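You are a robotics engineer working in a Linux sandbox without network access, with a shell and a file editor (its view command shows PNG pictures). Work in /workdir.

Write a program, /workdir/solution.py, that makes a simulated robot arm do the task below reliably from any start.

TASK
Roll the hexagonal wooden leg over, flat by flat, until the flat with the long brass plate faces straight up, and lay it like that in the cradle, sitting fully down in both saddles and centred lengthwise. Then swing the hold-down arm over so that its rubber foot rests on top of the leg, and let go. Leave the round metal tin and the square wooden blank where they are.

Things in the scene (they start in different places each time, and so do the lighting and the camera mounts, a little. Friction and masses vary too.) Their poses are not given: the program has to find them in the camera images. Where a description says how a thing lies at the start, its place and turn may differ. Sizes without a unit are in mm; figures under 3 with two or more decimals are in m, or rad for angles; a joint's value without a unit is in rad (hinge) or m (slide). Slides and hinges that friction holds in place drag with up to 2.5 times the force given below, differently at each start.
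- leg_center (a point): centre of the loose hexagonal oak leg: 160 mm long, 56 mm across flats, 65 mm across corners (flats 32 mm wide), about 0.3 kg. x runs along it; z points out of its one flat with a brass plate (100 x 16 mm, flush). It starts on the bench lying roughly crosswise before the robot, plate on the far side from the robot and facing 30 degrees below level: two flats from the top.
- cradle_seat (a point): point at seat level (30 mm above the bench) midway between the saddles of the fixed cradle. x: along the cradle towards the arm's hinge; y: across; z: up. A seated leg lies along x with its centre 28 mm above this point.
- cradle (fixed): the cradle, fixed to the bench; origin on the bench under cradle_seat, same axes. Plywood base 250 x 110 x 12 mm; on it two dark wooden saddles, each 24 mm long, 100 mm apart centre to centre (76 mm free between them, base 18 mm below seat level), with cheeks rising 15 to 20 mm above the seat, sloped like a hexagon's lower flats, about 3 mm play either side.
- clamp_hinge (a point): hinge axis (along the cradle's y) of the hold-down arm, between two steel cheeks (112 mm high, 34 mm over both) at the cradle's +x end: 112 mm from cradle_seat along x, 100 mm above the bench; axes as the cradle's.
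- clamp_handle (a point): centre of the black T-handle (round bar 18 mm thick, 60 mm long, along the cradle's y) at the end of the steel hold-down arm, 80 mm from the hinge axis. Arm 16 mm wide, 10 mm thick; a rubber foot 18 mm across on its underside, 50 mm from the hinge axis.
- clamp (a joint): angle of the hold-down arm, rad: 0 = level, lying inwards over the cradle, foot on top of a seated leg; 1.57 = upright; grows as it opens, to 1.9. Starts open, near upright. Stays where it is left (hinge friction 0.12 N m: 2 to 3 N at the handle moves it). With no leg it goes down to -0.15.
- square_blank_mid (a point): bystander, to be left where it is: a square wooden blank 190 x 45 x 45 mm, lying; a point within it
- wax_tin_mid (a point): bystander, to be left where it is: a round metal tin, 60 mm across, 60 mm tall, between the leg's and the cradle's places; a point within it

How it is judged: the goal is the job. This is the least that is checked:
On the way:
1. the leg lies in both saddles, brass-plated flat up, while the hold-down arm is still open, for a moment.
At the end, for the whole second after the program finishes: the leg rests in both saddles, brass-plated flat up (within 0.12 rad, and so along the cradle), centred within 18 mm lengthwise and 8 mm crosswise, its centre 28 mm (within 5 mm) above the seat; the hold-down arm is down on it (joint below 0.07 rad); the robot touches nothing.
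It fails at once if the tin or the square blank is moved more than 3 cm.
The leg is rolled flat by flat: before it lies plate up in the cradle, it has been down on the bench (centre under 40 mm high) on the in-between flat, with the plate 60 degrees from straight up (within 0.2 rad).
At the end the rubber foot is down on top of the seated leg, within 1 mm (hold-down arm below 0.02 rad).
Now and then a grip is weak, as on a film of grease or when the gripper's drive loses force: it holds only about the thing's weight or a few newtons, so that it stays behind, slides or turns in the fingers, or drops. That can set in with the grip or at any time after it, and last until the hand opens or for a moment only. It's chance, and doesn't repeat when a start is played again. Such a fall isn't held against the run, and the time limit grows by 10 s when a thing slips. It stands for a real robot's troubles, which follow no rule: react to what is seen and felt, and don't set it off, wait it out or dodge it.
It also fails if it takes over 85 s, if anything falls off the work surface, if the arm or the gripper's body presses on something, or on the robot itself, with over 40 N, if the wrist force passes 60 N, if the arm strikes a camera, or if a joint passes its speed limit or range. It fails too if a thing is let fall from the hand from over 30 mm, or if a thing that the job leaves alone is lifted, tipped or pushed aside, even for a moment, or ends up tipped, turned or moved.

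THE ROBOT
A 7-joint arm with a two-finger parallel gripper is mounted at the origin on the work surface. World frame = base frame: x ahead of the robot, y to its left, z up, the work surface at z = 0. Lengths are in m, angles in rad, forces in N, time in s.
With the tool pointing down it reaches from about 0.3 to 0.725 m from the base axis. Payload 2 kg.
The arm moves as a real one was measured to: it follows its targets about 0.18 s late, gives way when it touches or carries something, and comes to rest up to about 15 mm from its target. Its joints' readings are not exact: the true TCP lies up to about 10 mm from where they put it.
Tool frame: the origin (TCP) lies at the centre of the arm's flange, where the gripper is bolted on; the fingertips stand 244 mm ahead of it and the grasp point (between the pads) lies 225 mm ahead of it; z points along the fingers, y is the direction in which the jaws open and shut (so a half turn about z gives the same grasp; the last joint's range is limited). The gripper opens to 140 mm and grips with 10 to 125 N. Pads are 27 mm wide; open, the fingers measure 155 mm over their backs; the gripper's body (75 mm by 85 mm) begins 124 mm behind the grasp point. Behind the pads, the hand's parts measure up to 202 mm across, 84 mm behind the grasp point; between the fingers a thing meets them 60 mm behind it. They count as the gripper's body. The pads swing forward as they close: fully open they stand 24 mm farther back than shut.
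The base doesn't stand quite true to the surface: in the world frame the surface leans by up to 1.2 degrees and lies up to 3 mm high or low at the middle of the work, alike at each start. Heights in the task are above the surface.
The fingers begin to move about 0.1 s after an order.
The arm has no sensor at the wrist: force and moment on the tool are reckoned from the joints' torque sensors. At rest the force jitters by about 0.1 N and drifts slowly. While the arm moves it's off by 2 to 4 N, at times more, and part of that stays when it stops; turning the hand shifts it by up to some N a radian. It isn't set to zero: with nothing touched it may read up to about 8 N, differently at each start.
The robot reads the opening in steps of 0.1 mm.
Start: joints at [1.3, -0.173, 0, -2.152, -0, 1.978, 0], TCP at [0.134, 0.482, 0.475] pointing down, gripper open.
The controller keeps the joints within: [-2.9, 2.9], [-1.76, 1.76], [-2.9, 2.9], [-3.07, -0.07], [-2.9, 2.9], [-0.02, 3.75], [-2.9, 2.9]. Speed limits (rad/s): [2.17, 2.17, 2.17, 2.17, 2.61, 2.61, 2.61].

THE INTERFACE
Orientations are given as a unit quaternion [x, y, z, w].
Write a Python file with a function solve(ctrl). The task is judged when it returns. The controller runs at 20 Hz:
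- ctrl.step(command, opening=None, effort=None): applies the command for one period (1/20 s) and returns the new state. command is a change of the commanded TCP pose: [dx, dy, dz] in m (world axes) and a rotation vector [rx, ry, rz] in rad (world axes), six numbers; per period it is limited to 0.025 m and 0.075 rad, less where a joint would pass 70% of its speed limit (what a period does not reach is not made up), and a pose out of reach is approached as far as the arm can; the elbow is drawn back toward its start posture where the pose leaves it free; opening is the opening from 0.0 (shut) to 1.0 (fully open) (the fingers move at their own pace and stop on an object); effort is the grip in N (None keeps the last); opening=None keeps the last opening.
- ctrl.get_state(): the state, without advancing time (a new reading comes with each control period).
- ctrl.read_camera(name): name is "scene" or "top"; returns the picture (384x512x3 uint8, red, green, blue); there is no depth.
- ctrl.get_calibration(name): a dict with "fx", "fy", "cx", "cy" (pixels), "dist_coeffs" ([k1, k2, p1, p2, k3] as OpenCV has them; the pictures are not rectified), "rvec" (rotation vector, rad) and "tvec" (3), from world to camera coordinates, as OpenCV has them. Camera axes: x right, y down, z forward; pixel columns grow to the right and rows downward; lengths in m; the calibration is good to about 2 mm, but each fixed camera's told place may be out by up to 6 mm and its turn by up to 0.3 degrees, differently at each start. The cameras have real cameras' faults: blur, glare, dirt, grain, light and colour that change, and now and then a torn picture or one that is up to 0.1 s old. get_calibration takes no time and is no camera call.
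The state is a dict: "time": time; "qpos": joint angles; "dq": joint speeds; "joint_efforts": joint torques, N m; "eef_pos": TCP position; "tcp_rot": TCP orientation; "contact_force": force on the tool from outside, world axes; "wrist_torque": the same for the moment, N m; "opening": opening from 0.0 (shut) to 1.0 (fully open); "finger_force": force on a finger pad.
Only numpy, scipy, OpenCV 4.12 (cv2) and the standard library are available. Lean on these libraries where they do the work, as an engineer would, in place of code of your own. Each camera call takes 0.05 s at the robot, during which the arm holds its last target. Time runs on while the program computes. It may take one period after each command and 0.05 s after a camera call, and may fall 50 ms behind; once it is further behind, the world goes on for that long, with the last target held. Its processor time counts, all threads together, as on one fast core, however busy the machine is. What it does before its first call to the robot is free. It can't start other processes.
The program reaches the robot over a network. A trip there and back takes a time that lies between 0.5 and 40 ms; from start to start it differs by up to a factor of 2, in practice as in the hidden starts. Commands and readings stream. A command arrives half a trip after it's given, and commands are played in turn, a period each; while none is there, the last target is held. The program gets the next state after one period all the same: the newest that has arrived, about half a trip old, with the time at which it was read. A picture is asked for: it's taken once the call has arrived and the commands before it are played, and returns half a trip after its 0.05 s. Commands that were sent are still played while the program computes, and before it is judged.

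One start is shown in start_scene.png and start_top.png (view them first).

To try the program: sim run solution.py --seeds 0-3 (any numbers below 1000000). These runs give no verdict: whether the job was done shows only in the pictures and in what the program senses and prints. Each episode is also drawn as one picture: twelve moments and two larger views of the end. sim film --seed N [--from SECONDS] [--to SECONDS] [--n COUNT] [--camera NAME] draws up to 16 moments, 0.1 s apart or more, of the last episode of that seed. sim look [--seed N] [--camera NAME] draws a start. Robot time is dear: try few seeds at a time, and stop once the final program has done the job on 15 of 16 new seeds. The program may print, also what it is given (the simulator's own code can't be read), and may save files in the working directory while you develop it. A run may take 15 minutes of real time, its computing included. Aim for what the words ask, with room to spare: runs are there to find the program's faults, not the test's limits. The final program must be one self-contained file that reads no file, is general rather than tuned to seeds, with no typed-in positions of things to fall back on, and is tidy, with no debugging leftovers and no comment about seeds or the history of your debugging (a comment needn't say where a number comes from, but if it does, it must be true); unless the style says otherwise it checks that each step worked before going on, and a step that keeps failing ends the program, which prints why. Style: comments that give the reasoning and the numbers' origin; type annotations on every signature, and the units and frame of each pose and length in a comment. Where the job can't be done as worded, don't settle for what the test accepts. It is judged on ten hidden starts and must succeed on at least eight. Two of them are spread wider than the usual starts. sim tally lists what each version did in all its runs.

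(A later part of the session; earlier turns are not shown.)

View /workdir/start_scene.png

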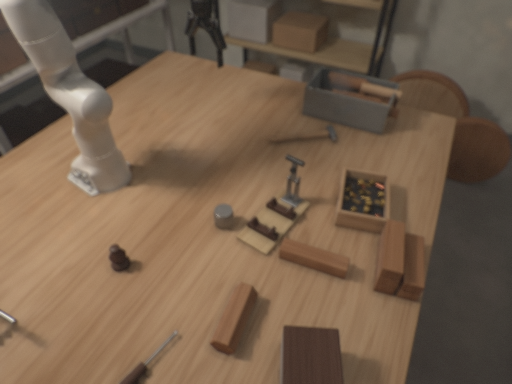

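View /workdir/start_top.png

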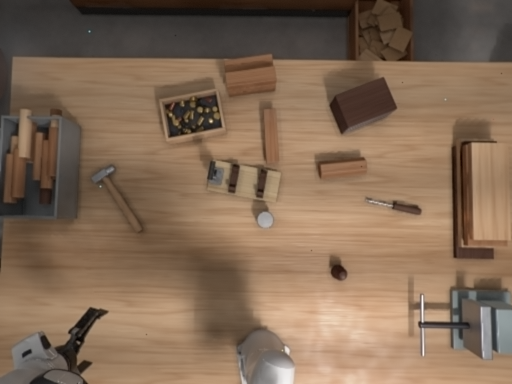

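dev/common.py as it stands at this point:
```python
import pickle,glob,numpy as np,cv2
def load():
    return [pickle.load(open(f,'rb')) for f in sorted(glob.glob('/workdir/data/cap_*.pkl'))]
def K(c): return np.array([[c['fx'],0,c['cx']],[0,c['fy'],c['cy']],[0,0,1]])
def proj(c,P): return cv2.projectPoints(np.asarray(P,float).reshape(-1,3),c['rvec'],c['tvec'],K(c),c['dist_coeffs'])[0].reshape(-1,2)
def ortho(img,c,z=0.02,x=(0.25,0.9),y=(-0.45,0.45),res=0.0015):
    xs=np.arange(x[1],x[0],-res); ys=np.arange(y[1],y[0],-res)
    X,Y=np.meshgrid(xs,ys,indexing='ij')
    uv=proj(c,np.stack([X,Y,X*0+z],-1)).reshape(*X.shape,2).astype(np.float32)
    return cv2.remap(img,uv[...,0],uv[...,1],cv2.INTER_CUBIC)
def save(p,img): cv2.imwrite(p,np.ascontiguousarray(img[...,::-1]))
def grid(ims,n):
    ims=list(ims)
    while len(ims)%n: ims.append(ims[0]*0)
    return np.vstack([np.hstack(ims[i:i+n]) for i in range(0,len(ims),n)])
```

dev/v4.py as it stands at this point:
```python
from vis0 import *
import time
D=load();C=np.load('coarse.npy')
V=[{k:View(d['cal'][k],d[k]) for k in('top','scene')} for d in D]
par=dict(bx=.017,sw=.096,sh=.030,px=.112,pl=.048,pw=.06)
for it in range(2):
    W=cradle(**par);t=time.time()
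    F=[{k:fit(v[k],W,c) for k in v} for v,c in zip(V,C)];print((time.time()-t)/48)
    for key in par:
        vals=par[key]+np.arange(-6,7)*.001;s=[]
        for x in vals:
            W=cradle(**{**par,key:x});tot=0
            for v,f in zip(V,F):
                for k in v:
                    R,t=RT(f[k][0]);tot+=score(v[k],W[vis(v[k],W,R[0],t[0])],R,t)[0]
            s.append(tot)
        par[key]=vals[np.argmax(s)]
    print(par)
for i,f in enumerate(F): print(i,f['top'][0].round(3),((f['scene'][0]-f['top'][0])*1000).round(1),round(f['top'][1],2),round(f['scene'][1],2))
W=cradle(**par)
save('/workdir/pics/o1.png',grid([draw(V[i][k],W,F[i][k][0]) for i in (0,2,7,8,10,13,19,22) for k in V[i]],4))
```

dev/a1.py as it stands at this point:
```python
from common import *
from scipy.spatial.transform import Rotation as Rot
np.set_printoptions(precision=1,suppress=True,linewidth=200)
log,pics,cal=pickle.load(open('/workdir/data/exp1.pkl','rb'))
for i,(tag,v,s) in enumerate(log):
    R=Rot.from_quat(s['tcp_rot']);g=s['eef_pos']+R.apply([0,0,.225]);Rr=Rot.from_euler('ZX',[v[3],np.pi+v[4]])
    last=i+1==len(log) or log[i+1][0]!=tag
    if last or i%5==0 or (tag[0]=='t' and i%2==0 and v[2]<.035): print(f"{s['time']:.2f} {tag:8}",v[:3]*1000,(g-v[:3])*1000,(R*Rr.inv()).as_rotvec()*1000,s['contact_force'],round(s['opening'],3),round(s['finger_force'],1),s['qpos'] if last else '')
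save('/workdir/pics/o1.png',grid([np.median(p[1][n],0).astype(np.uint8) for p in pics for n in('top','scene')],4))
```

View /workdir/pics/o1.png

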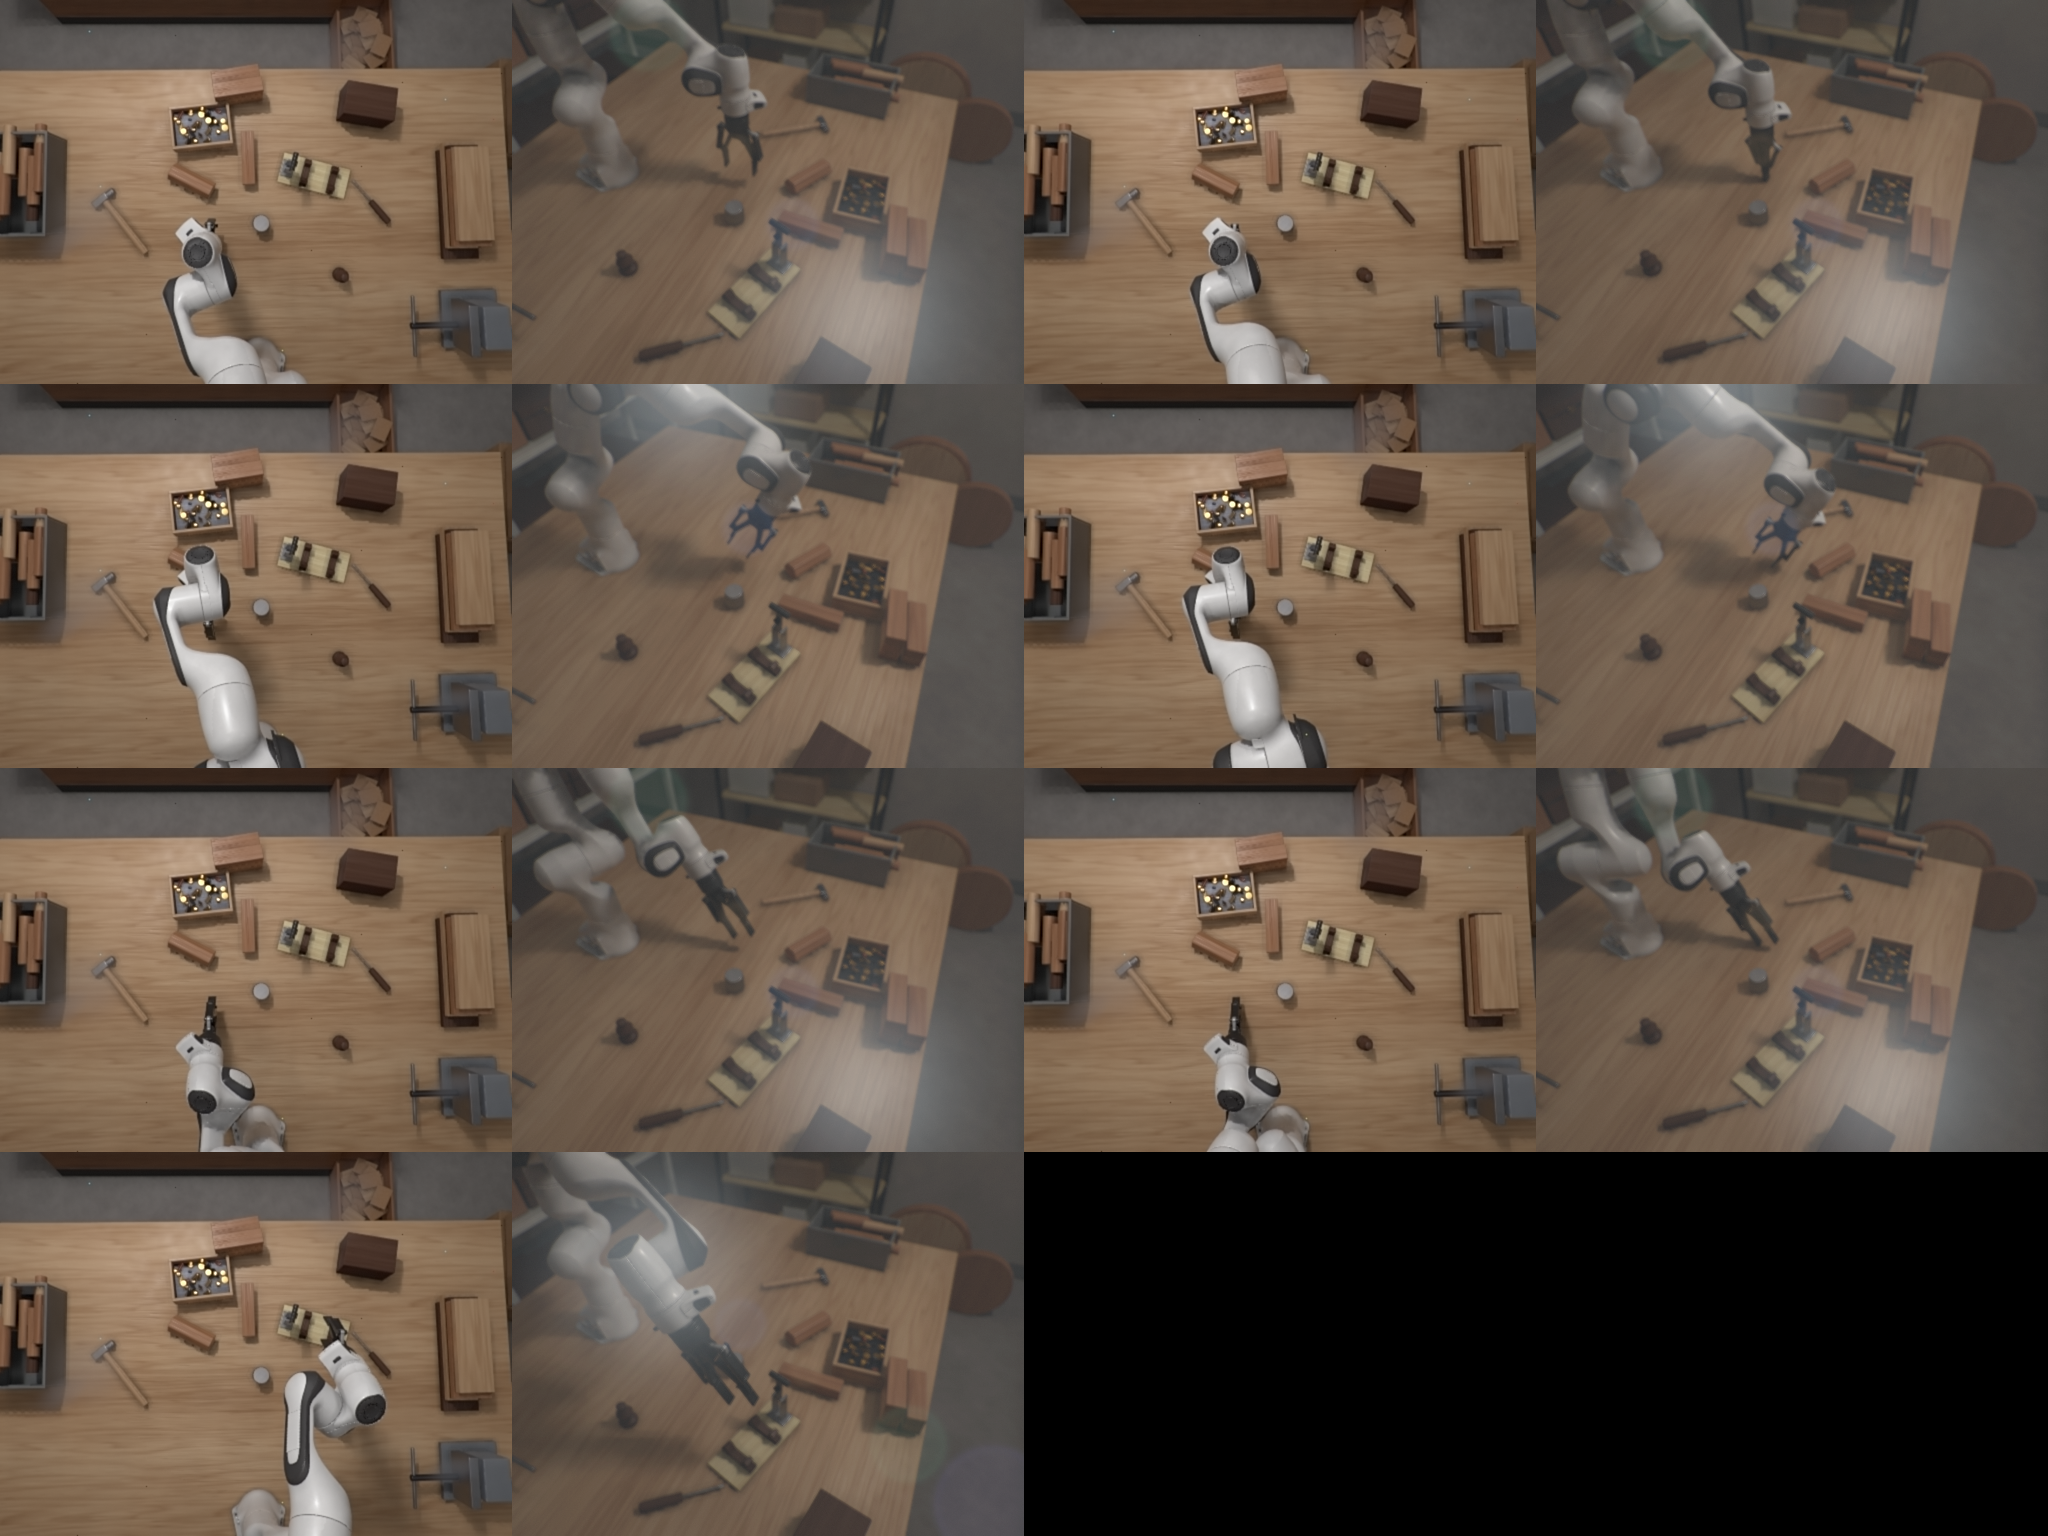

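```bash
cd /workdir; cat > dev/p1_head.py <<'E'
"""Roll a hexagonal leg plate-up, lay it in its cradle and swing the hold-down arm onto it.

Plan
  1. Find the cradle, the leg and the things to keep clear of in both cameras.
  2. Grip the leg from above, across its corners, and move it to a free spot at which the hand can
     lean both ways. The cameras and the arm disagree by up to 2 cm; an upright grip tolerates that,
     and afterwards the arm knows in its own terms where the leg lies.
  3. Grip two opposite flats with the hand leaning 30 degrees, lean it 30 degrees the other way and
     set the leg down: one flat.
  4. Roll the last flat likewise, keep hold, line the leg up over the cradle by camera, and lower it.
  5. Push the hold-down arm over with the shut fingers until it stalls on the leg.
After each grip the cameras tell how the leg lies, and the next move is chosen from that, so a leg
that slipped or fell is picked up again wherever it is.

Conventions: m, rad, N, s; world (= base) frame unless a comment names another.
  hand pose  [x, y, z, yaw, lean]: the grasp point; the heading of the tool's x axis (not wrapped, so
             that it tracks the last joint); the turn about that axis away from pointing down.
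  body pose  [x, y, z, yaw, pitch, roll]: a thing's origin and its z-y-x Euler angles.
  flats      turn of the plate from straight up about the leg's heading, in steps of 60 degrees.
A positive lean, or number of flats, is to the right of the heading.
"""
from __future__ import annotations

from dataclasses import dataclass
from typing import Any, Callable, Sequence

import cv2
import numpy as np
from scipy import ndimage
from scipy.optimize import differential_evolution
from scipy.spatial.transform import Rotation

Array = np.ndarray
cv2.setNumThreads(1)  # all threads' time counts, so more of them gain nothing

# Sizes from the task's description, m.
LEG_LENGTH = 0.160
LEG_FLATS = 0.056
LEG_CORNERS = LEG_FLATS / np.cos(np.pi / 6)
SEAT_HEIGHT = 0.030                     # above the bench
CHEEK_HEIGHT = 0.050                    # the saddles' cheeks, above the bench
HINGE = np.array([0.112, 0.0, 0.100])   # cradle frame
HANDLE_ARM = 0.080                      # hinge axis to the handle's centre
HANDLE_RADIUS = 0.009
TIN_RADIUS, TIN_HEIGHT = 0.030, 0.060
BLANK_LENGTH, BLANK_SIDE = 0.190, 0.045
GRASP_AHEAD = 0.225                     # TCP to grasp point
TIP_AHEAD = 0.019                       # grasp point to the shut fingertips
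FINGER_THICKNESS = 0.0075
FULL_OPENING = 0.140
PERIOD = 0.05                           # s
FLAT = np.pi / 3                        # rad from one flat to the next
LEAN = FLAT / 2                         # rad; puts the pads parallel to a lying leg's flats


class GiveUp(Exception):
    """The job cannot go on; the message says why."""


def wrap(angle: Any, period: float = 2 * np.pi) -> Any:
    """The angle (rad) nearest zero that differs from `angle` by whole periods."""
    return (angle + period / 2) % period - period / 2


def heading(yaw: float) -> Array:
    """Level unit vector (world) of a yaw (rad)."""
    return np.array([np.cos(yaw), np.sin(yaw), 0.0])


def to_world(poses: Array, points: Array) -> Array:
    """Points (n, 3; m, body frame) placed at each of the body poses (p, 6): (p, n, 3; m, world)."""
    poses = np.atleast_2d(poses)
    turns = Rotation.from_euler("ZYX", poses[:, 3:]).as_matrix()
    return points @ turns.transpose(0, 2, 1) + poses[:, None, :3]


def to_body(pose: Array, points: Array) -> Array:
    """Points (m, world) in the frame of the body pose (m)."""
    return (points - pose[:3]) @ Rotation.from_euler("ZYX", pose[3:]).as_matrix()


E
cat > dev/p2_vision.py <<'E'
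# ---------------------------------------------------------------------------------------------------
# Cameras
# ---------------------------------------------------------------------------------------------------

class Camera:
    """A fixed camera and the features of its latest picture."""

    # From colour relative to the bare bench to brightness, redness and saturation. The last two are
    # zero on the bench, lit or in shadow. The weights suit the colours seen in practice pictures: a
    # white veil (glare, dirt) leaves the redness about zero, and the leg stands out in it about as
    # much as in brightness.
    FEATURES = np.array([[1 / 3, 1 / 3, 1 / 3], [5, -8, 3], [1, 0, -1]])

    def __init__(self, ctrl: Any, name: str) -> None:
        self.ctrl, self.name = ctrl, name
        cal = ctrl.get_calibration(name)
        self.matrix = np.array([[cal["fx"], 0, cal["cx"]], [0, cal["fy"], cal["cy"]], [0, 0, 1]])
        self.distortion = np.asarray(cal["dist_coeffs"], float)
        self.turn = cv2.Rodrigues(np.asarray(cal["rvec"], float))[0]  # world to camera
        self.eye = -self.turn.T @ np.asarray(cal["tvec"], float)      # m, world
        self.bench: Array | None = None                               # the bare bench's colours
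        self.features = self.slopes = np.empty(0)

    def project(self, points: Array) -> Array:
        """Pixels in the rectified picture of points (..., 3; m, world)."""
        rays = (points - self.eye) @ (self.matrix @ self.turn).T
        return (rays[..., :2] / rays[..., 2:]).astype(np.float32)

    def sample(self, points: Array) -> Array:
        """The features at a 2-D array of points (m, world)."""
        return cv2.remap(self.features, self.project(points), None, cv2.INTER_LINEAR,
                         borderMode=cv2.BORDER_REPLICATE)

    def capture(self) -> None:
        """Take a new picture: the median of three, which drops a torn or stale one."""
        a, b, c = (self.ctrl.read_camera(self.name) for _ in range(3))
        median = np.maximum(np.minimum(a, b), np.minimum(np.maximum(a, b), c))
        picture = cv2.undistort(median, self.matrix, self.distortion)
        if self.bench is None:
            # Taken once, while the arm is out of view; the window is wider than anything on the bench.
            small = cv2.resize(picture, None, fx=0.25, fy=0.25, interpolation=cv2.INTER_AREA)
            self.bench = cv2.resize(cv2.medianBlur(small, 21), picture.shape[1::-1]) + np.float32(4)
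        relative = cv2.GaussianBlur(picture.astype(np.float32), (0, 0), 0.6) / self.bench
        relative /= np.median(relative[::6, ::6], axis=(0, 1))  # light and colour drift
        self.features = cv2.transform(relative, self.FEATURES)
        self.slopes = np.stack([cv2.Sobel(self.features, -1, 1, 0, scale=1 / 8),
                                cv2.Sobel(self.features, -1, 0, 1, scale=1 / 8)])


# ---------------------------------------------------------------------------------------------------
# Wire models, fitted to the edges in the pictures
# ---------------------------------------------------------------------------------------------------

def prism(outline: Sequence[Sequence[float]], x0: float, x1: float) -> Array:
    """Wire model of a prism from x0 to x1 with an anticlockwise (y, z) outline (m, body frame).

    Each row holds the two ends of a piece of edge and the normals of the two faces that meet there.
    The pieces are short, so that a finger or a smudge spoils only a few of them.
    """
    corners = np.asarray(outline, float)
    sides = np.roll(corners, -1, axis=0) - corners
    normals = np.c_[np.zeros(len(sides)), sides[:, 1], -sides[:, 0]]
    pieces = []
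    for i, (a, side) in enumerate(zip(corners, sides)):
        for start, end, other in (([x0, *a], [x1, *a], normals[i - 1]),
                                  ([x0, *a], [x0, *(a + side)], [-1, 0, 0]),
                                  ([x1, *a], [x1, *(a + side)], [1, 0, 0])):
            count = int(np.ceil(np.linalg.norm(np.subtract(end, start)) / 0.045))
            stops = np.linspace(start, end, count + 1)
            pieces += [[p, q, normals[i], other] for p, q in zip(stops, stops[1:])]
    return np.array(pieces)


def box(x0: float, x1: float, width: float, z0: float, z1: float) -> Array:
    """Wire model of a box centred on y = 0 (m, body frame)."""
    return prism([(-width / 2, z0), (width / 2, z0), (width / 2, z1), (-width / 2, z1)], x0, x1)


@dataclass
class Model:
    """Edges of a thing (see `prism`). Dark parts show only their outline, light ones all edges."""
    light: Array
    dark: Array

    def visible(self, pose: Array, eye: Array) -> Array:
        """Ends (n, 2, 3; m, body frame) of the edges seen from `eye` (m, world) at a body pose."""
        wires = np.concatenate([self.light, self.dark])
        facing = np.einsum("nk,nfk->nf", to_body(pose, eye) - wires[:, 0], wires[:, 2:]) > 0
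        is_light = np.arange(len(wires)) < len(self.light)
        return wires[(facing.sum(axis=1) == 1) | (facing.all(axis=1) & is_light), :2]


NO_EDGES = np.empty((0, 4, 3))
LEG = Model(prism([(LEG_CORNERS / 2 * np.cos(a), LEG_CORNERS / 2 * np.sin(a)) for a in FLAT * np.arange(6)],
                  -LEG_LENGTH / 2, LEG_LENGTH / 2), NO_EDGES)
BLANK = Model(box(-BLANK_LENGTH / 2, BLANK_LENGTH / 2, BLANK_SIDE, -BLANK_SIDE / 2, BLANK_SIDE / 2), NO_EDGES)
# The base's offset, the saddles' width and the hinge's steel foot were measured in practice pictures.
BASE_CENTRE = 0.016  # m along the cradle's x
CRADLE = Model(box(BASE_CENTRE - 0.125, BASE_CENTRE + 0.125, 0.110, 0.0, 0.012),
               np.concatenate([box(0.038, 0.062, 0.098, 0.012, SEAT_HEIGHT),
                               box(-0.062, -0.038, 0.098, 0.012, SEAT_HEIGHT),
                               box(0.090, 0.136, 0.060, 0.012, 0.016)]))


def edge_score(camera: Camera, edges: Array, poses: Array) -> Array:
    """How well edges (n, 2, 3; m, body frame) lie on the picture's at each body pose (p, 6)."""
    ends = camera.project(to_world(poses, edges.reshape(-1, 3))).reshape(len(poses), -1, 2, 2)
    run = ends[:, :, 1] - ends[:, :, 0]
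    length = np.linalg.norm(run, axis=-1) + 1e-6
    stops = np.float32([0.125, 0.375, 0.625, 0.875])
    pixels = ends[:, :, 0] + stops[:, None, None, None] * run
    du, dv = (cv2.remap(slope, pixels.reshape(-1, len(edges), 2), None, cv2.INTER_LINEAR)
              .reshape(len(stops), len(poses), -1, 3).mean(axis=0) for slope in camera.slopes)
    across = np.linalg.norm(du * run[..., 1:] - dv * run[..., :1], axis=-1) / length
    # The logarithm mutes the wood's grain and keeps one hard shadow from outvoting several faint edges.
    return (length * np.log1p((across / 0.06) ** 2)).sum(axis=1) / length.sum(axis=1)


def fit(cameras: Sequence[Camera], model: Model, guess: Array, leeway: Sequence[float]) -> tuple[Array, float]:
    """The best body pose within `leeway` (m, rad; 0 = held fixed) of `guess`, and its score."""
    leeway = np.asarray(leeway, float)
    free = leeway > 0
    edges = [model.visible(guess, camera.eye) for camera in cameras]

    def poses(shares: Array) -> Array:
        """Body poses for offsets given as shares of the leeway, one set per column."""
        result = np.tile(guess, (shares.shape[1], 1))
        result[:, free] += shares.T * leeway[free]
        return result

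    def cost(shares: Array) -> Array:
        """The score over the cameras, negated; a slight pull to the guess settles what none can see."""
        tried = poses(shares)
        score = np.mean([edge_score(c, e, tried) for c, e in zip(cameras, edges)], axis=0)
        return -score * (1 - 0.02 * (shares ** 2).sum(axis=0))

    best = differential_evolution(cost, [(-1, 1)] * free.sum(), popsize=16, maxiter=5 * free.sum(), tol=0,
                                  vectorized=True, updating="deferred", polish=False, rng=0)
    return poses(best.x[:, None])[0], -best.fun


# ---------------------------------------------------------------------------------------------------
# Searching the bench
# ---------------------------------------------------------------------------------------------------

CELL = 0.005  # m; the plan view covers the part of the bench that the arm can reach, with a border
PLAN = np.stack(np.meshgrid(np.arange(0.15, 0.90, CELL), np.arange(-0.60, 0.60, CELL), indexing="ij"), axis=-1)
STENCIL = np.stack(np.meshgrid(*[CELL * np.arange(-30, 31)] * 2, indexing="ij"), axis=-1)


def plan_view(camera: Camera, height: float) -> Array:
    """The camera's features on the plan's cells, for things `height` (m) above the bench."""
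    return camera.sample(np.dstack([PLAN, np.full(PLAN.shape[:2], height)]))


def rectangle(grid: Array, yaw: float, centre: float, length: float, width: float) -> Array:
    """Cover (0 to 1) of grid points (m) by a rectangle whose middle is `centre` (m) along `yaw` (rad)."""
    along = np.abs(grid @ heading(yaw)[:2] - centre)
    across = np.abs(grid @ heading(yaw + np.pi / 2)[:2])
    return np.clip((length / 2 - along) / CELL + 0.5, 0, 1) * np.clip((width / 2 - across) / CELL + 0.5, 0, 1)


def mean_under(layer: Array, stencil: Array) -> Array:
    """A layer of the plan, averaged under a stencil at each cell."""
    return cv2.filter2D(np.ascontiguousarray(layer), -1, np.float32(stencil / stencil.sum()))


def peaks(scores: Array, yaws: Array, height: float, count: int) -> list[Array]:
    """Body poses at `height` (m) of the best separate peaks in scores (yaw, plan row, plan column)."""
    best = scores.max(axis=0)
    rows, columns = np.nonzero(best == ndimage.maximum_filter(best, 17))
    order = np.argsort(-best[rows, columns])[:count]
    return [np.array([*PLAN[i, j], height, yaws[scores[:, i, j].argmax()], 0.0, 0.0])
            for i, j in zip(rows[order], columns[order])]


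def guess_cradle(cameras: Sequence[Camera]) -> Array:
    """Rough body pose of the cradle: two dark bars on yellowish plywood, grey steel at one end."""
    brightness, redness, saturation = np.mean([plan_view(c, 0.025) for c in cameras], axis=0).transpose(2, 0, 1)
    yaws = np.radians(np.arange(0, 360, 10))
    scores = []
    for yaw in yaws:
        saddles = [rectangle(STENCIL, yaw, x, 0.024, 0.090) for x in (-0.05, 0.05)]
        plywood = rectangle(STENCIL, yaw, 0, 0.2, 0.1) - sum(rectangle(STENCIL, yaw, x, 0.036, 0.1)
                                                             for x in (-0.05, 0.05))
        lighter_saddle = np.maximum(*(mean_under(brightness, saddle) for saddle in saddles))
        scores.append(mean_under(brightness - 0.6 * redness, plywood) - lighter_saddle
                      - mean_under(saturation, rectangle(STENCIL, yaw, HINGE[0], 0.045, 0.05)))
    return peaks(np.array(scores), yaws, 0.0, 1)[0]


def guess_timbers(cameras: Sequence[Camera], count: int) -> list[Array]:
    """Rough body poses of reddish bars about the leg's size; the blank is one too."""
    redness = np.mean([plan_view(c, LEG_FLATS / 2)[..., 1] for c in cameras], axis=0)
    redness = np.clip(redness, -0.1, 0.5)  # neither plywood beside a thing nor a small bright one may win
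    yaws = np.radians(np.arange(0, 180, 10))
    scores = []
    for yaw in yaws:
        bar = rectangle(STENCIL, yaw, 0, 0.17, 0.055)
        scores.append(mean_under(redness, bar) - mean_under(redness, rectangle(STENCIL, yaw, 0, 0.21, 0.11) - bar))
    return peaks(np.array(scores), yaws, LEG_FLATS / 2, count)


def find_tin(cameras: Sequence[Camera], cradle: Array) -> Array:
    """The tin's place (x, y; m, world): a grey disc, away from the cradle's own steel."""
    saturation = np.mean([plan_view(c, TIN_HEIGHT)[..., 2] for c in cameras], axis=0)
    radius = np.linalg.norm(STENCIL, axis=-1)
    disc, ring = radius < TIN_RADIUS, (radius > TIN_RADIUS + CELL) & (radius < TIN_RADIUS + 4 * CELL)
    score = mean_under(saturation, ring) - mean_under(saturation, disc)
    score *= 1 - rectangle(PLAN - cradle[:2], cradle[3], BASE_CENTRE, 0.29, 0.15)
    score *= np.linalg.norm(PLAN, axis=-1) > 0.3  # the arm's own white base
    return PLAN[np.unravel_index(score.argmax(), score.shape)]


E
cat > dev/t1.py <<'E'
from common import *
import time
open('_v.py','w').write(open('p1_head.py').read()+open('p2_vision.py').read())
from _v import *
np.set_printoptions(precision=3,suppress=True,linewidth=200)
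class Fake:
    def __init__(s,d): s.d=d;s.i=0
    def get_calibration(s,n): return s.d['cal'][n]
    def read_camera(s,n): s.i+=1; return s.d[n][s.i%len(s.d[n])]
def draw(cam,img,items,c,S=4,sz=(90,70)):
    img=cv2.undistort(img,cam.matrix,cam.distortion)
    o=cam.project(c).round()-np.array(sz)//2
    im=cv2.warpAffine(img,np.array([[S,0,-S*o[0]],[0,S,-S*o[1]]]),(sz[0]*S,sz[1]*S),flags=cv2.INTER_CUBIC)
    for m,p in items:
        e=m.visible(p,cam.eye);uv=(cam.project(to_world(p,e.reshape(-1,3))[0]).reshape(-1,2,2)-o)*S
        for a,b in uv.round().astype(int): cv2.line(im,tuple(map(int,a)),tuple(map(int,b)),(0,255,255),1)
    return im
if __name__=='__main__':
  D=load();C=np.load('coarse.npy');ims=[]
  for i,d in enumerate(D):
    t0=time.process_time()
    cams=[Camera(Fake(d),n) for n in('top','scene')]
    for c in cams:c.capture()
    t1=time.process_time()
    g=guess_cradle(cams);t2=time.process_time()
    T=guess_timbers(cams,4);tin=find_tin(cams,g);t3=time.process_time()
    print(i,'cr',g[[0,1,3]]-C[i],'tin',tin,np.array([t1-t0,t2-t1,t3-t2]))
    best=(0,)
    for p in T:
        t0=time.process_time()
        L=[fit([c],LEG,p,[.025,.025,0,.2,0,0]) for c in cams];B=[fit([c],BLANK,p-[0,0,.0055,0,0,0],[.025,.025,0,.2,0,0]) for c in cams]
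        print('    ',p[[0,1,3]],'leg',np.array([l[1] for l in L]),'blank',np.array([l[1] for l in B]),(L[1][0]-L[0][0])[[0,1,3]]*1000,(B[1][0]-B[0][0])[[0,1,3]]*1000,round((time.process_time()-t0)/4,3))
        s=sum(l[1] for l in L)
        if s>best[0] and abs(p[3]-1.57)<.9: best=(s,L)
    ims+=[draw(c,d[c.name][0],[(LEG,l[0])],l[0][:3],3) for c,l in zip(cams,best[1])]
  save('/workdir/pics/o1.png',grid(ims,6))
E
cd dev; python3 t1.py
```

View /workdir/pics/o1.png

```text
0 cr [-0.002  0.     0.087] tin [0.46 0.04] [1.761 2.314 0.415]
     [ 0.745 -0.015  0.175] leg [0.556 1.133] blank [0.944 1.527] [ 23.019   9.174 -92.476] [ -3.595   1.208 -38.439] 0.023
     [0.625 0.17  1.396] leg [0.489 0.874] blank [0.365 0.783] [ -7.808   1.299 -23.196] [  17.765    5.477 -114.737] 0.025
     [ 0.895 -0.385  1.571] leg [0.553 0.302] blank [0.681 0.367] [-22.565  12.018 -83.911] [-12.61    7.96   -0.335] 0.024
     [0.805 0.36  2.443] leg [0.573 0.838] blank [0.561 0.8  ] [10.386  2.833 19.601] [ 33.527   4.126 398.298] 0.02
1 cr [-0.002 -0.003  0.087] tin [ 0.43  -0.005] [0.934 1.898 0.506]
     [ 0.61  -0.195  2.094] leg [1.211 1.24 ] blank [1.035 0.906] [  5.592 -10.437   1.609] [ 3.326 -6.899 -2.695] 0.03
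     [ 0.7   -0.015  0.   ] leg [0.803 1.237] blank [1.337 1.722] [ 32.137  -6.458 -25.015] [  6.189 -10.998  -6.748] 0.036
     [ 0.87  -0.245  1.396] leg [0.549 0.545] blank [0.551 0.759] [ 8.913 14.398 -2.604] [ 15.949   7.751 -20.863] 0.037
     [0.86 0.25 0.  ] leg [1.056 0.773] blank [1.092 0.739] [   0.092    4.147 -106.92 ] [ -7.547   8.764 -11.77 ] 0.027
2 cr [0.001 0.001 0.   ] tin [0.475 0.02 ] [0.024 1.678 0.451]
     [0.495 0.195 1.047] leg [1.306 1.219] blank [1.234 0.973] [-4.764 -0.054 10.019] [-6.871 -3.394 -3.548] 0.022
     [0.7   0.045 0.175] leg [0.666 1.142] blank [1.178 1.586] [ 25.229   7.361 -30.346] [-4.066  1.519 -4.925] 0.022
     [0.545 0.45  0.524] leg [0.766 0.951] blank [1.03  1.264] [-20.615  27.487  14.551] [ 37.744 -42.026  13.404] 0.02
     [ 0.86  -0.295  0.   ] leg [0.531 0.918] blank [0.73  0.784] [ -3.591   5.308 -20.272] [-14.351  26.245 -34.118] 0.02
3 cr [-0.003  0.002 -0.087] tin [ 0.51  -0.005] [0.774 1.911 0.434]
     [0.865 0.245 2.269] leg [2.012 1.591] blank [1.944 1.633] [-16.328  34.122  35.768] [-9.481 14.862 -4.293] 0.028
     [ 0.6   -0.295  1.92 ] leg [1.063 1.024] blank [1.039 0.596] [ -0.74    5.492 -11.288] [-13.824  -0.198 -15.89 ] 0.027
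     [0.675 0.02  0.   ] leg [0.639 1.095] blank [1.285 1.531] [26.338 -1.754 17.976] [-1.408  0.259  2.483] 0.021
     [0.51  0.265 1.745] leg [0.556 1.086] blank [0.646 1.099] [ -4.667  18.233 -62.562] [  9.789 -20.678  56.417] 0.03
4 cr [0.002 0.001 0.087] tin [0.46 0.01] [0.78  1.932 0.552]
     [0.745 0.1   0.   ] leg [0.686 1.31 ] blank [1.062 1.367] [25.906 -7.201 57.097] [ 0.324  4.901 15.753] 0.023
     [0.555 0.125 0.873] leg [1.133 0.919] blank [1.255 0.643] [ -2.53    3.857 -16.973] [14.125 43.353 11.618] 0.023
     [0.635 0.505 2.094] leg [0.546 0.476] blank [0.586 0.376] [-40.881  -8.836  25.62 ] [ -7.505  18.38  -46.646] 0.021
     [ 0.795 -0.32   1.92 ] leg [0.45  0.339] blank [0.475 0.511] [  1.191  21.381 -16.982] [ -9.943   7.824 -62.891] 0.021
5 cr [ 0.    -0.001  0.   ] tin [ 0.385 -0.07 ] [0.023 1.69  0.424]
     [ 0.575 -0.205  1.396] leg [1.02  1.296] blank [0.985 0.772] [-0.419 -2.393 -4.47 ] [10.384 22.844 31.625] 0.021
     [0.72  0.025 0.   ] leg [0.744 1.358] blank [1.262 1.588] [-4.726 14.788  7.722] [ 3.126 -2.635  0.853] 0.019
     [ 0.855 -0.43   1.92 ] leg [0.38  0.249] blank [0.447 0.285] [13.045 11.081  4.113] [16.057  6.411  1.976] 0.021
     [0.555 0.19  1.745] leg [0.662 1.251] blank [0.691 1.188] [  0.1     6.762 347.222] [-11.2    32.447 269.483] 0.019
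6 cr [ 0.002 -0.003  0.   ] tin [0.49  0.045] [0.023 1.56  0.443]
     [ 0.43  -0.165  1.222] leg [0.94  0.871] blank [1.104 0.633] [ -3.244   6.779 -14.32 ] [-14.305  10.863 -19.058] 0.024
     [ 0.71  -0.01   2.967] leg [1.089 0.598] blank [1.358 0.898] [ 25.403  -2.188 -28.701] [-1.213  1.621 -7.867] 0.027
     [ 0.89  -0.435  2.967] leg [0.704 0.058] blank [0.574 0.077] [ 8.952 33.007  5.222] [-3.583 42.845  8.609] 0.032
     [0.61  0.235 0.175] leg [1.085 0.858] blank [1.014 0.872] [ 2.685 -7.57  25.098] [  15.677  -26.48  -124.491] 0.029
7 cr [-0.004 -0.001  0.   ] tin [0.405 0.02 ] [0.026 1.599 0.463]
     [ 0.48  -0.13   2.269] leg [1.14  0.999] blank [0.911 0.697] [0.832 4.644 6.437] [ -0.71    9.847 -28.497] 0.029
     [ 0.71  -0.02   0.175] leg [0.454 1.029] blank [0.769 1.36 ] [ 32.616  11.966 -18.372] [ 8.003  1.114 -2.186] 0.022
     [0.895 0.355 0.   ] leg [0.598 0.455] blank [0.627 0.55 ] [  24.582   27.122 -244.837] [  1.551  -4.531 -34.589] 0.021
     [0.495 0.09  0.   ] leg [0.702 0.773] blank [0.805 0.667] [  9.468  42.206 -84.259] [ -2.978 -33.134  21.403] 0.025
8 cr [0.002 0.    0.087] tin [0.455 0.03 ] [0.472 1.807 0.429]
     [0.505 0.225 2.094] leg [1.1   0.969] blank [0.992 0.855] [ 8.943 -6.413 18.114] [ 5.312  0.114 12.472] 0.034
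     [ 0.64  -0.005  2.793] leg [0.61  0.804] blank [1.029 0.97 ] [ 15.404 -13.913  13.482] [ 9.673 -2.471 10.691] 0.026
     [ 0.795 -0.28   0.349] leg [0.671 0.881] blank [0.571 0.706] [-30.275  -0.738 -43.243] [ -46.352   -3.405 -316.98 ] 0.027
     [ 0.38 -0.32  0.  ] leg [0.512 0.479] blank [0.573 0.473] [  -4.485   -5.814 -100.057] [   1.697  -19.557 -182.914] 0.021
9 cr [-0.002  0.001  0.087] tin [0.46  0.035] [0.022 1.593 0.437]
     [ 0.595 -0.225  1.571] leg [0.96  0.946] blank [0.808 0.515] [-12.167   2.973 -20.458] [13.216 -8.635 33.256] 0.026
     [0.625 0.005 2.967] leg [0.544 0.858] blank [0.747 1.228] [ 1.934 -3.266 -5.372] [-2.665  0.274 -9.507] 0.032
     [0.735 0.25  1.92 ] leg [1.11  0.932] blank [0.954 0.939] [-14.03    5.584  13.373] [-30.77   25.519  30.953] 0.032
     [ 0.585 -0.55   2.269] leg [0.371 0.135] blank [0.367 0.122] [ 30.205  39.955 184.809] [ 7.354 -4.026  1.872] 0.023
10 cr [0. 0. 0.] tin [0.475 0.04 ] [0.021 1.576 0.414]
     [ 0.685 -0.005  2.793] leg [0.569 0.876] blank [0.806 1.098] [-16.17   -9.904 -49.594] [ 3.853 -3.757 -6.106] 0.02
     [ 0.565 -0.24   1.745] leg [0.583 1.041] blank [0.472 0.614] [ 0.581 -2.254 -1.701] [ 1.723 29.876 -2.673] 0.02
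     [ 0.845 -0.365  1.571] leg [0.364 0.34 ] blank [0.487 0.386] [12.967  2.46  -4.145] [  9.567   8.706 -18.411] 0.021
     [ 0.87  -0.455  2.094] leg [0.329 0.029] blank [0.26  0.053] [  -7.956   23.416 -231.017] [ -15.282   12.625 -394.247] 0.022
11 cr [-0.004 -0.002 -0.087] tin [0.46 0.04] [0.024 1.556 0.453]
     [0.585 0.17  1.222] leg [1.16  1.476] blank [1.095 0.969] [ 4.597  3.63  15.948] [ 5.033 -1.513  6.395] 0.02
     [ 0.69  -0.005  0.175] leg [0.767 1.118] blank [1.28  1.573] [12.12  -7.907 -4.833] [6.499 5.049 8.313] 0.019
     [ 0.85  -0.305  1.571] leg [0.658 0.442] blank [0.451 0.737] [-6.364 15.82  -0.71 ] [-11.598   5.495  -0.949] 0.02
     [ 0.795 -0.425  1.92 ] leg [0.36  0.182] blank [0.484 0.213] [  16.068  -10.474 -362.258] [ -5.58   -8.587 -51.487] 0.021
12 cr [ 0.004 -0.005 -0.087] tin [0.48  0.035] [0.337 1.923 0.451]
     [ 0.635 -0.16   1.396] leg [1.452 1.161] blank [1.09  0.847] [  3.798  -7.265 -15.785] [ 16.248  -6.095 -59.817] 0.02
     [0.695 0.055 0.   ] leg [0.714 0.749] blank [1.205 0.954] [ 17.389 -19.666  30.407] [ 9.246 -9.071 15.005] 0.019
     [0.875 0.335 0.698] leg [0.919 0.513] blank [0.987 0.552] [  -0.615   -1.928 -156.849] [-3.887  2.064 19.026] 0.02
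     [ 0.805 -0.25   1.047] leg [0.298 0.167] blank [0.267 0.161] [-17.088  42.656  25.6  ] [  12.237   -2.297 -142.646] 0.02
13 cr [ 0.003 -0.002  0.   ] tin [0.495 0.03 ] [0.149 1.694 0.432]
     [ 0.535 -0.11   1.745] leg [1.321 1.354] blank [1.107 0.909] [-7.013 -0.336 -2.048] [-20.208  33.608 -13.308] 0.022
     [0.68  0.    0.175] leg [0.651 1.003] blank [1.091 1.463] [ 17.554  16.911 -23.669] [ -5.9    -3.445 -11.274] 0.029
     [ 0.845 -0.305  0.   ] leg [0.4   0.794] blank [0.545 0.702] [ -7.905   0.92  -15.603] [-13.279  21.616 -31.873] 0.025
     [0.54  0.155 2.618] leg [0.549 0.729] blank [0.646 0.71 ] [ 26.256   3.644 -75.424] [22.662 19.684 11.153] 0.02
14 cr [ 0.001  0.    -0.087] tin [ 0.45  -0.015] [0.022 1.808 0.486]
     [0.535 0.11  1.222] leg [1.32  1.409] blank [1.452 0.954] [ 2.687 -3.624  3.28 ] [-7.645  1.104 22.84 ] 0.033
     [0.69  0.015 0.   ] leg [1.064 1.137] blank [1.553 1.293] [ 30.895 -18.481 -19.548] [ 2.403 -3.837 -7.797] 0.021
     [ 0.895 -0.245  0.   ] leg [0.661 0.924] blank [0.698 0.611] [   6.369  -15.076 -146.355] [ 20.906 -14.838   3.27 ] 0.022
     [ 0.265 -0.245  2.793] leg [0.29  0.376] blank [0.336 0.469] [ -2.915 -33.326 -80.085] [-42.466  17.632 -71.888] 0.035
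15 cr [0.001 0.    0.   ] tin [0.51  0.025] [0.031 1.564 0.405]
     [ 0.605 -0.245  2.094] leg [1.171 1.149] blank [1.046 0.886] [-2.54   1.982 -4.883] [-6.394  7.905 -5.999] 0.02
     [ 0.665 -0.02   0.175] leg [1.024 1.174] blank [1.196 1.361] [  6.416 -12.732 -11.175] [0.168 1.947 8.772] 0.019
     [ 0.88  -0.415  1.92 ] leg [0.308 0.224] blank [0.41  0.254] [-11.562  -6.799 169.277] [  25.165    0.248 -352.571] 0.021
     [0.6  0.19 0.  ] leg [0.826 1.154] blank [0.835 1.253] [12.756  8.229 88.462] [ 8.187 15.195 45.812] 0.02
16 cr [-0.001 -0.002 -0.087] tin [0.455 0.025] [0.022 1.52  0.426]
     [ 0.445 -0.12   1.396] leg [1.536 1.257] blank [1.39 0.8 ] [ 7.694  9.556 -3.92 ] [ -5.447  -1.653 -26.299] 0.018
     [0.645 0.015 0.175] leg [1.032 1.248] blank [1.786 1.383] [14.028 -4.092 -0.751] [8.303 5.899 9.012] 0.018
     [ 0.605 -0.55   2.269] leg [0.379 0.099] blank [0.348 0.099] [ 49.661   9.985 234.208] [   6.701    3.187 -114.442] 0.02
     [ 0.8  -0.28  1.92] leg [0.541 0.429] blank [0.744 0.65 ] [-9.457 11.771 17.473] [ 8.827  4.84  51.456] 0.019
17 cr [-0.002 -0.003 -0.087] tin [0.41  0.015] [0.022 1.495 0.399]
     [0.505 0.15  1.571] leg [1.116 1.28 ] blank [1.174 0.879] [ 8.9   -7.372 13.098] [  9.283  -7.517 -67.484] 0.019
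     [0.72  0.02  0.175] leg [0.493 0.994] blank [0.938 1.292] [ 5.716 10.237  0.762] [  9.309  -6.692 -11.692] 0.019
     [ 0.805 -0.315  1.396] leg [0.498 0.571] blank [0.594 0.638] [ 4.668 16.912 -8.871] [-0.527  8.06  -8.355] 0.02
     [ 0.79  -0.385  1.396] leg [0.432 0.447] blank [0.666 0.421] [ 0.235 -0.121 -0.933] [ -3.     -1.885 -22.332] 0.02
18 cr [ 0.     0.    -0.087] tin [ 0.635 -0.09 ] [0.31  1.581 0.409]
     [ 0.645 -0.26   0.873] leg [1.168 1.646] blank [1.053 0.901] [ 4.606 -2.093 -7.23 ] [26.285 19.826  3.177] 0.019
     [0.715 0.01  0.   ] leg [0.784 1.159] blank [1.263 1.451] [ 34.952  -8.366 -20.237] [  6.661  -3.3   -11.765] 0.018
     [0.44  0.045 2.967] leg [0.947 0.839] blank [0.805 0.639] [18.796 35.172 -7.968] [   3.585   -6.588 -194.849] 0.019
     [ 0.535 -0.54   1.92 ] leg [0.476 0.265] blank [0.715 0.223] [19.839 -8.356 32.829] [ 17.397   4.771 111.393] 0.021
19 cr [ 0.    -0.003  0.   ] tin [0.515 0.035] [0.021 1.504 0.408]
     [0.715 0.015 0.   ] leg [0.712 1.161] blank [1.175 1.298] [ 24.911 -17.489 -11.023] [-4.182 -4.795 -1.79 ] 0.019
     [ 0.415 -0.18   0.698] leg [0.951 1.001] blank [1.128 0.773] [-10.223  -2.143 -23.463] [  2.826 -13.257 -39.803] 0.019
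     [ 0.895 -0.26   0.   ] leg [0.585 0.952] blank [0.487 0.699] [-5.085 -0.142 -6.075] [-5.698  2.228 19.643] 0.019
     [ 0.335 -0.25   0.698] leg [0.603 0.661] blank [0.858 0.615] [-11.998  -2.5    -6.583] [  -3.54    -7.547 -136.996] 0.019
20 cr [0.003 0.002 0.   ] tin [0.495 0.04 ] [0.021 1.521 0.403]
     [0.69  0.    2.967] leg [0.996 1.24 ] blank [1.622 1.458] [  6.63  -10.813   3.867] [ 5.98   0.305 -2.135] 0.02
     [ 0.52  -0.195  1.745] leg [1.04  1.424] blank [1.135 0.901] [ 2.567  4.012 -4.896] [ 6.946  6.954 -9.865] 0.019
     [ 0.895 -0.22   0.   ] leg [0.474 0.529] blank [0.578 0.462] [  -5.271  -17.418 -112.524] [-15.636 -22.457   1.031] 0.019
     [0.8   0.375 2.269] leg [0.726 0.78 ] blank [0.756 0.71 ] [  9.768 -12.985 -12.316] [ -4.222 -24.767  22.961] 0.019
21 cr [ 0.    -0.001 -0.087] tin [ 0.48 -0.01] [0.022 1.575 0.414]
     [0.635 0.235 1.047] leg [1.273 1.019] blank [1.166 0.778] [-5.423 -3.42  -2.462] [-15.303   5.707  34.41 ] 0.02
     [0.695 0.035 0.   ] leg [1.053 0.594] blank [1.213 0.864] [-10.411  28.238   5.465] [19.945  7.743 33.943] 0.019
     [ 0.875 -0.445  1.92 ] leg [0.411 0.032] blank [0.476 0.028] [  9.348  27.654 -11.785] [ 10.952  -1.211 -28.582] 0.025
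     [ 0.29  -0.255  1.571] leg [0.387 0.24 ] blank [0.395 0.202] [-16.749 -21.585  62.386] [-26.255 -19.356 296.662] 0.022
22 cr [ 0.004 -0.005  3.142] tin [ 0.5  -0.05] [0.022 1.546 0.412]
     [ 0.6   -0.175  2.094] leg [1.14  1.285] blank [1.112 1.261] [-2.942  5.067 -3.842] [ -5.224   8.455 -13.927] 0.019
     [ 0.7   -0.005  2.967] leg [1.011 1.217] blank [1.691 1.648] [  1.488   5.401 -45.881] [ -2.256   2.293 -11.558] 0.019
     [ 0.88  -0.225  0.   ] leg [0.477 1.023] blank [0.487 0.803] [ 4.588 14.212 -8.658] [   3.852   21.259 -151.723] 0.019
     [0.435 0.175 2.967] leg [0.664 0.9  ] blank [0.609 0.829] [ -1.401 -12.455  21.146] [-8.143 11.471 42.242] 0.019
23 cr [ 0.008 -0.003  0.087] tin [0.49  0.045] [0.021 1.551 0.409]
     [0.65  0.265 1.396] leg [1.418 1.322] blank [1.522 0.922] [-1.276  3.013  4.093] [-10.453   7.253   1.218] 0.023
     [0.685 0.05  0.   ] leg [1.344 1.249] blank [1.556 1.512] [27.33  -4.836 11.91 ] [-3.797  5.811  4.377] 0.03
     [ 0.87  -0.43   2.094] leg [0.508 0.058] blank [0.416 0.067] [-6.664 23.3   12.842] [-33.422  12.11  -64.994] 0.031
     [ 0.56  -0.175  1.745] leg [0.689 0.695] blank [0.672 0.583] [-18.642  12.479 339.312] [ -6.935 -13.836 353.636] 0.019
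```

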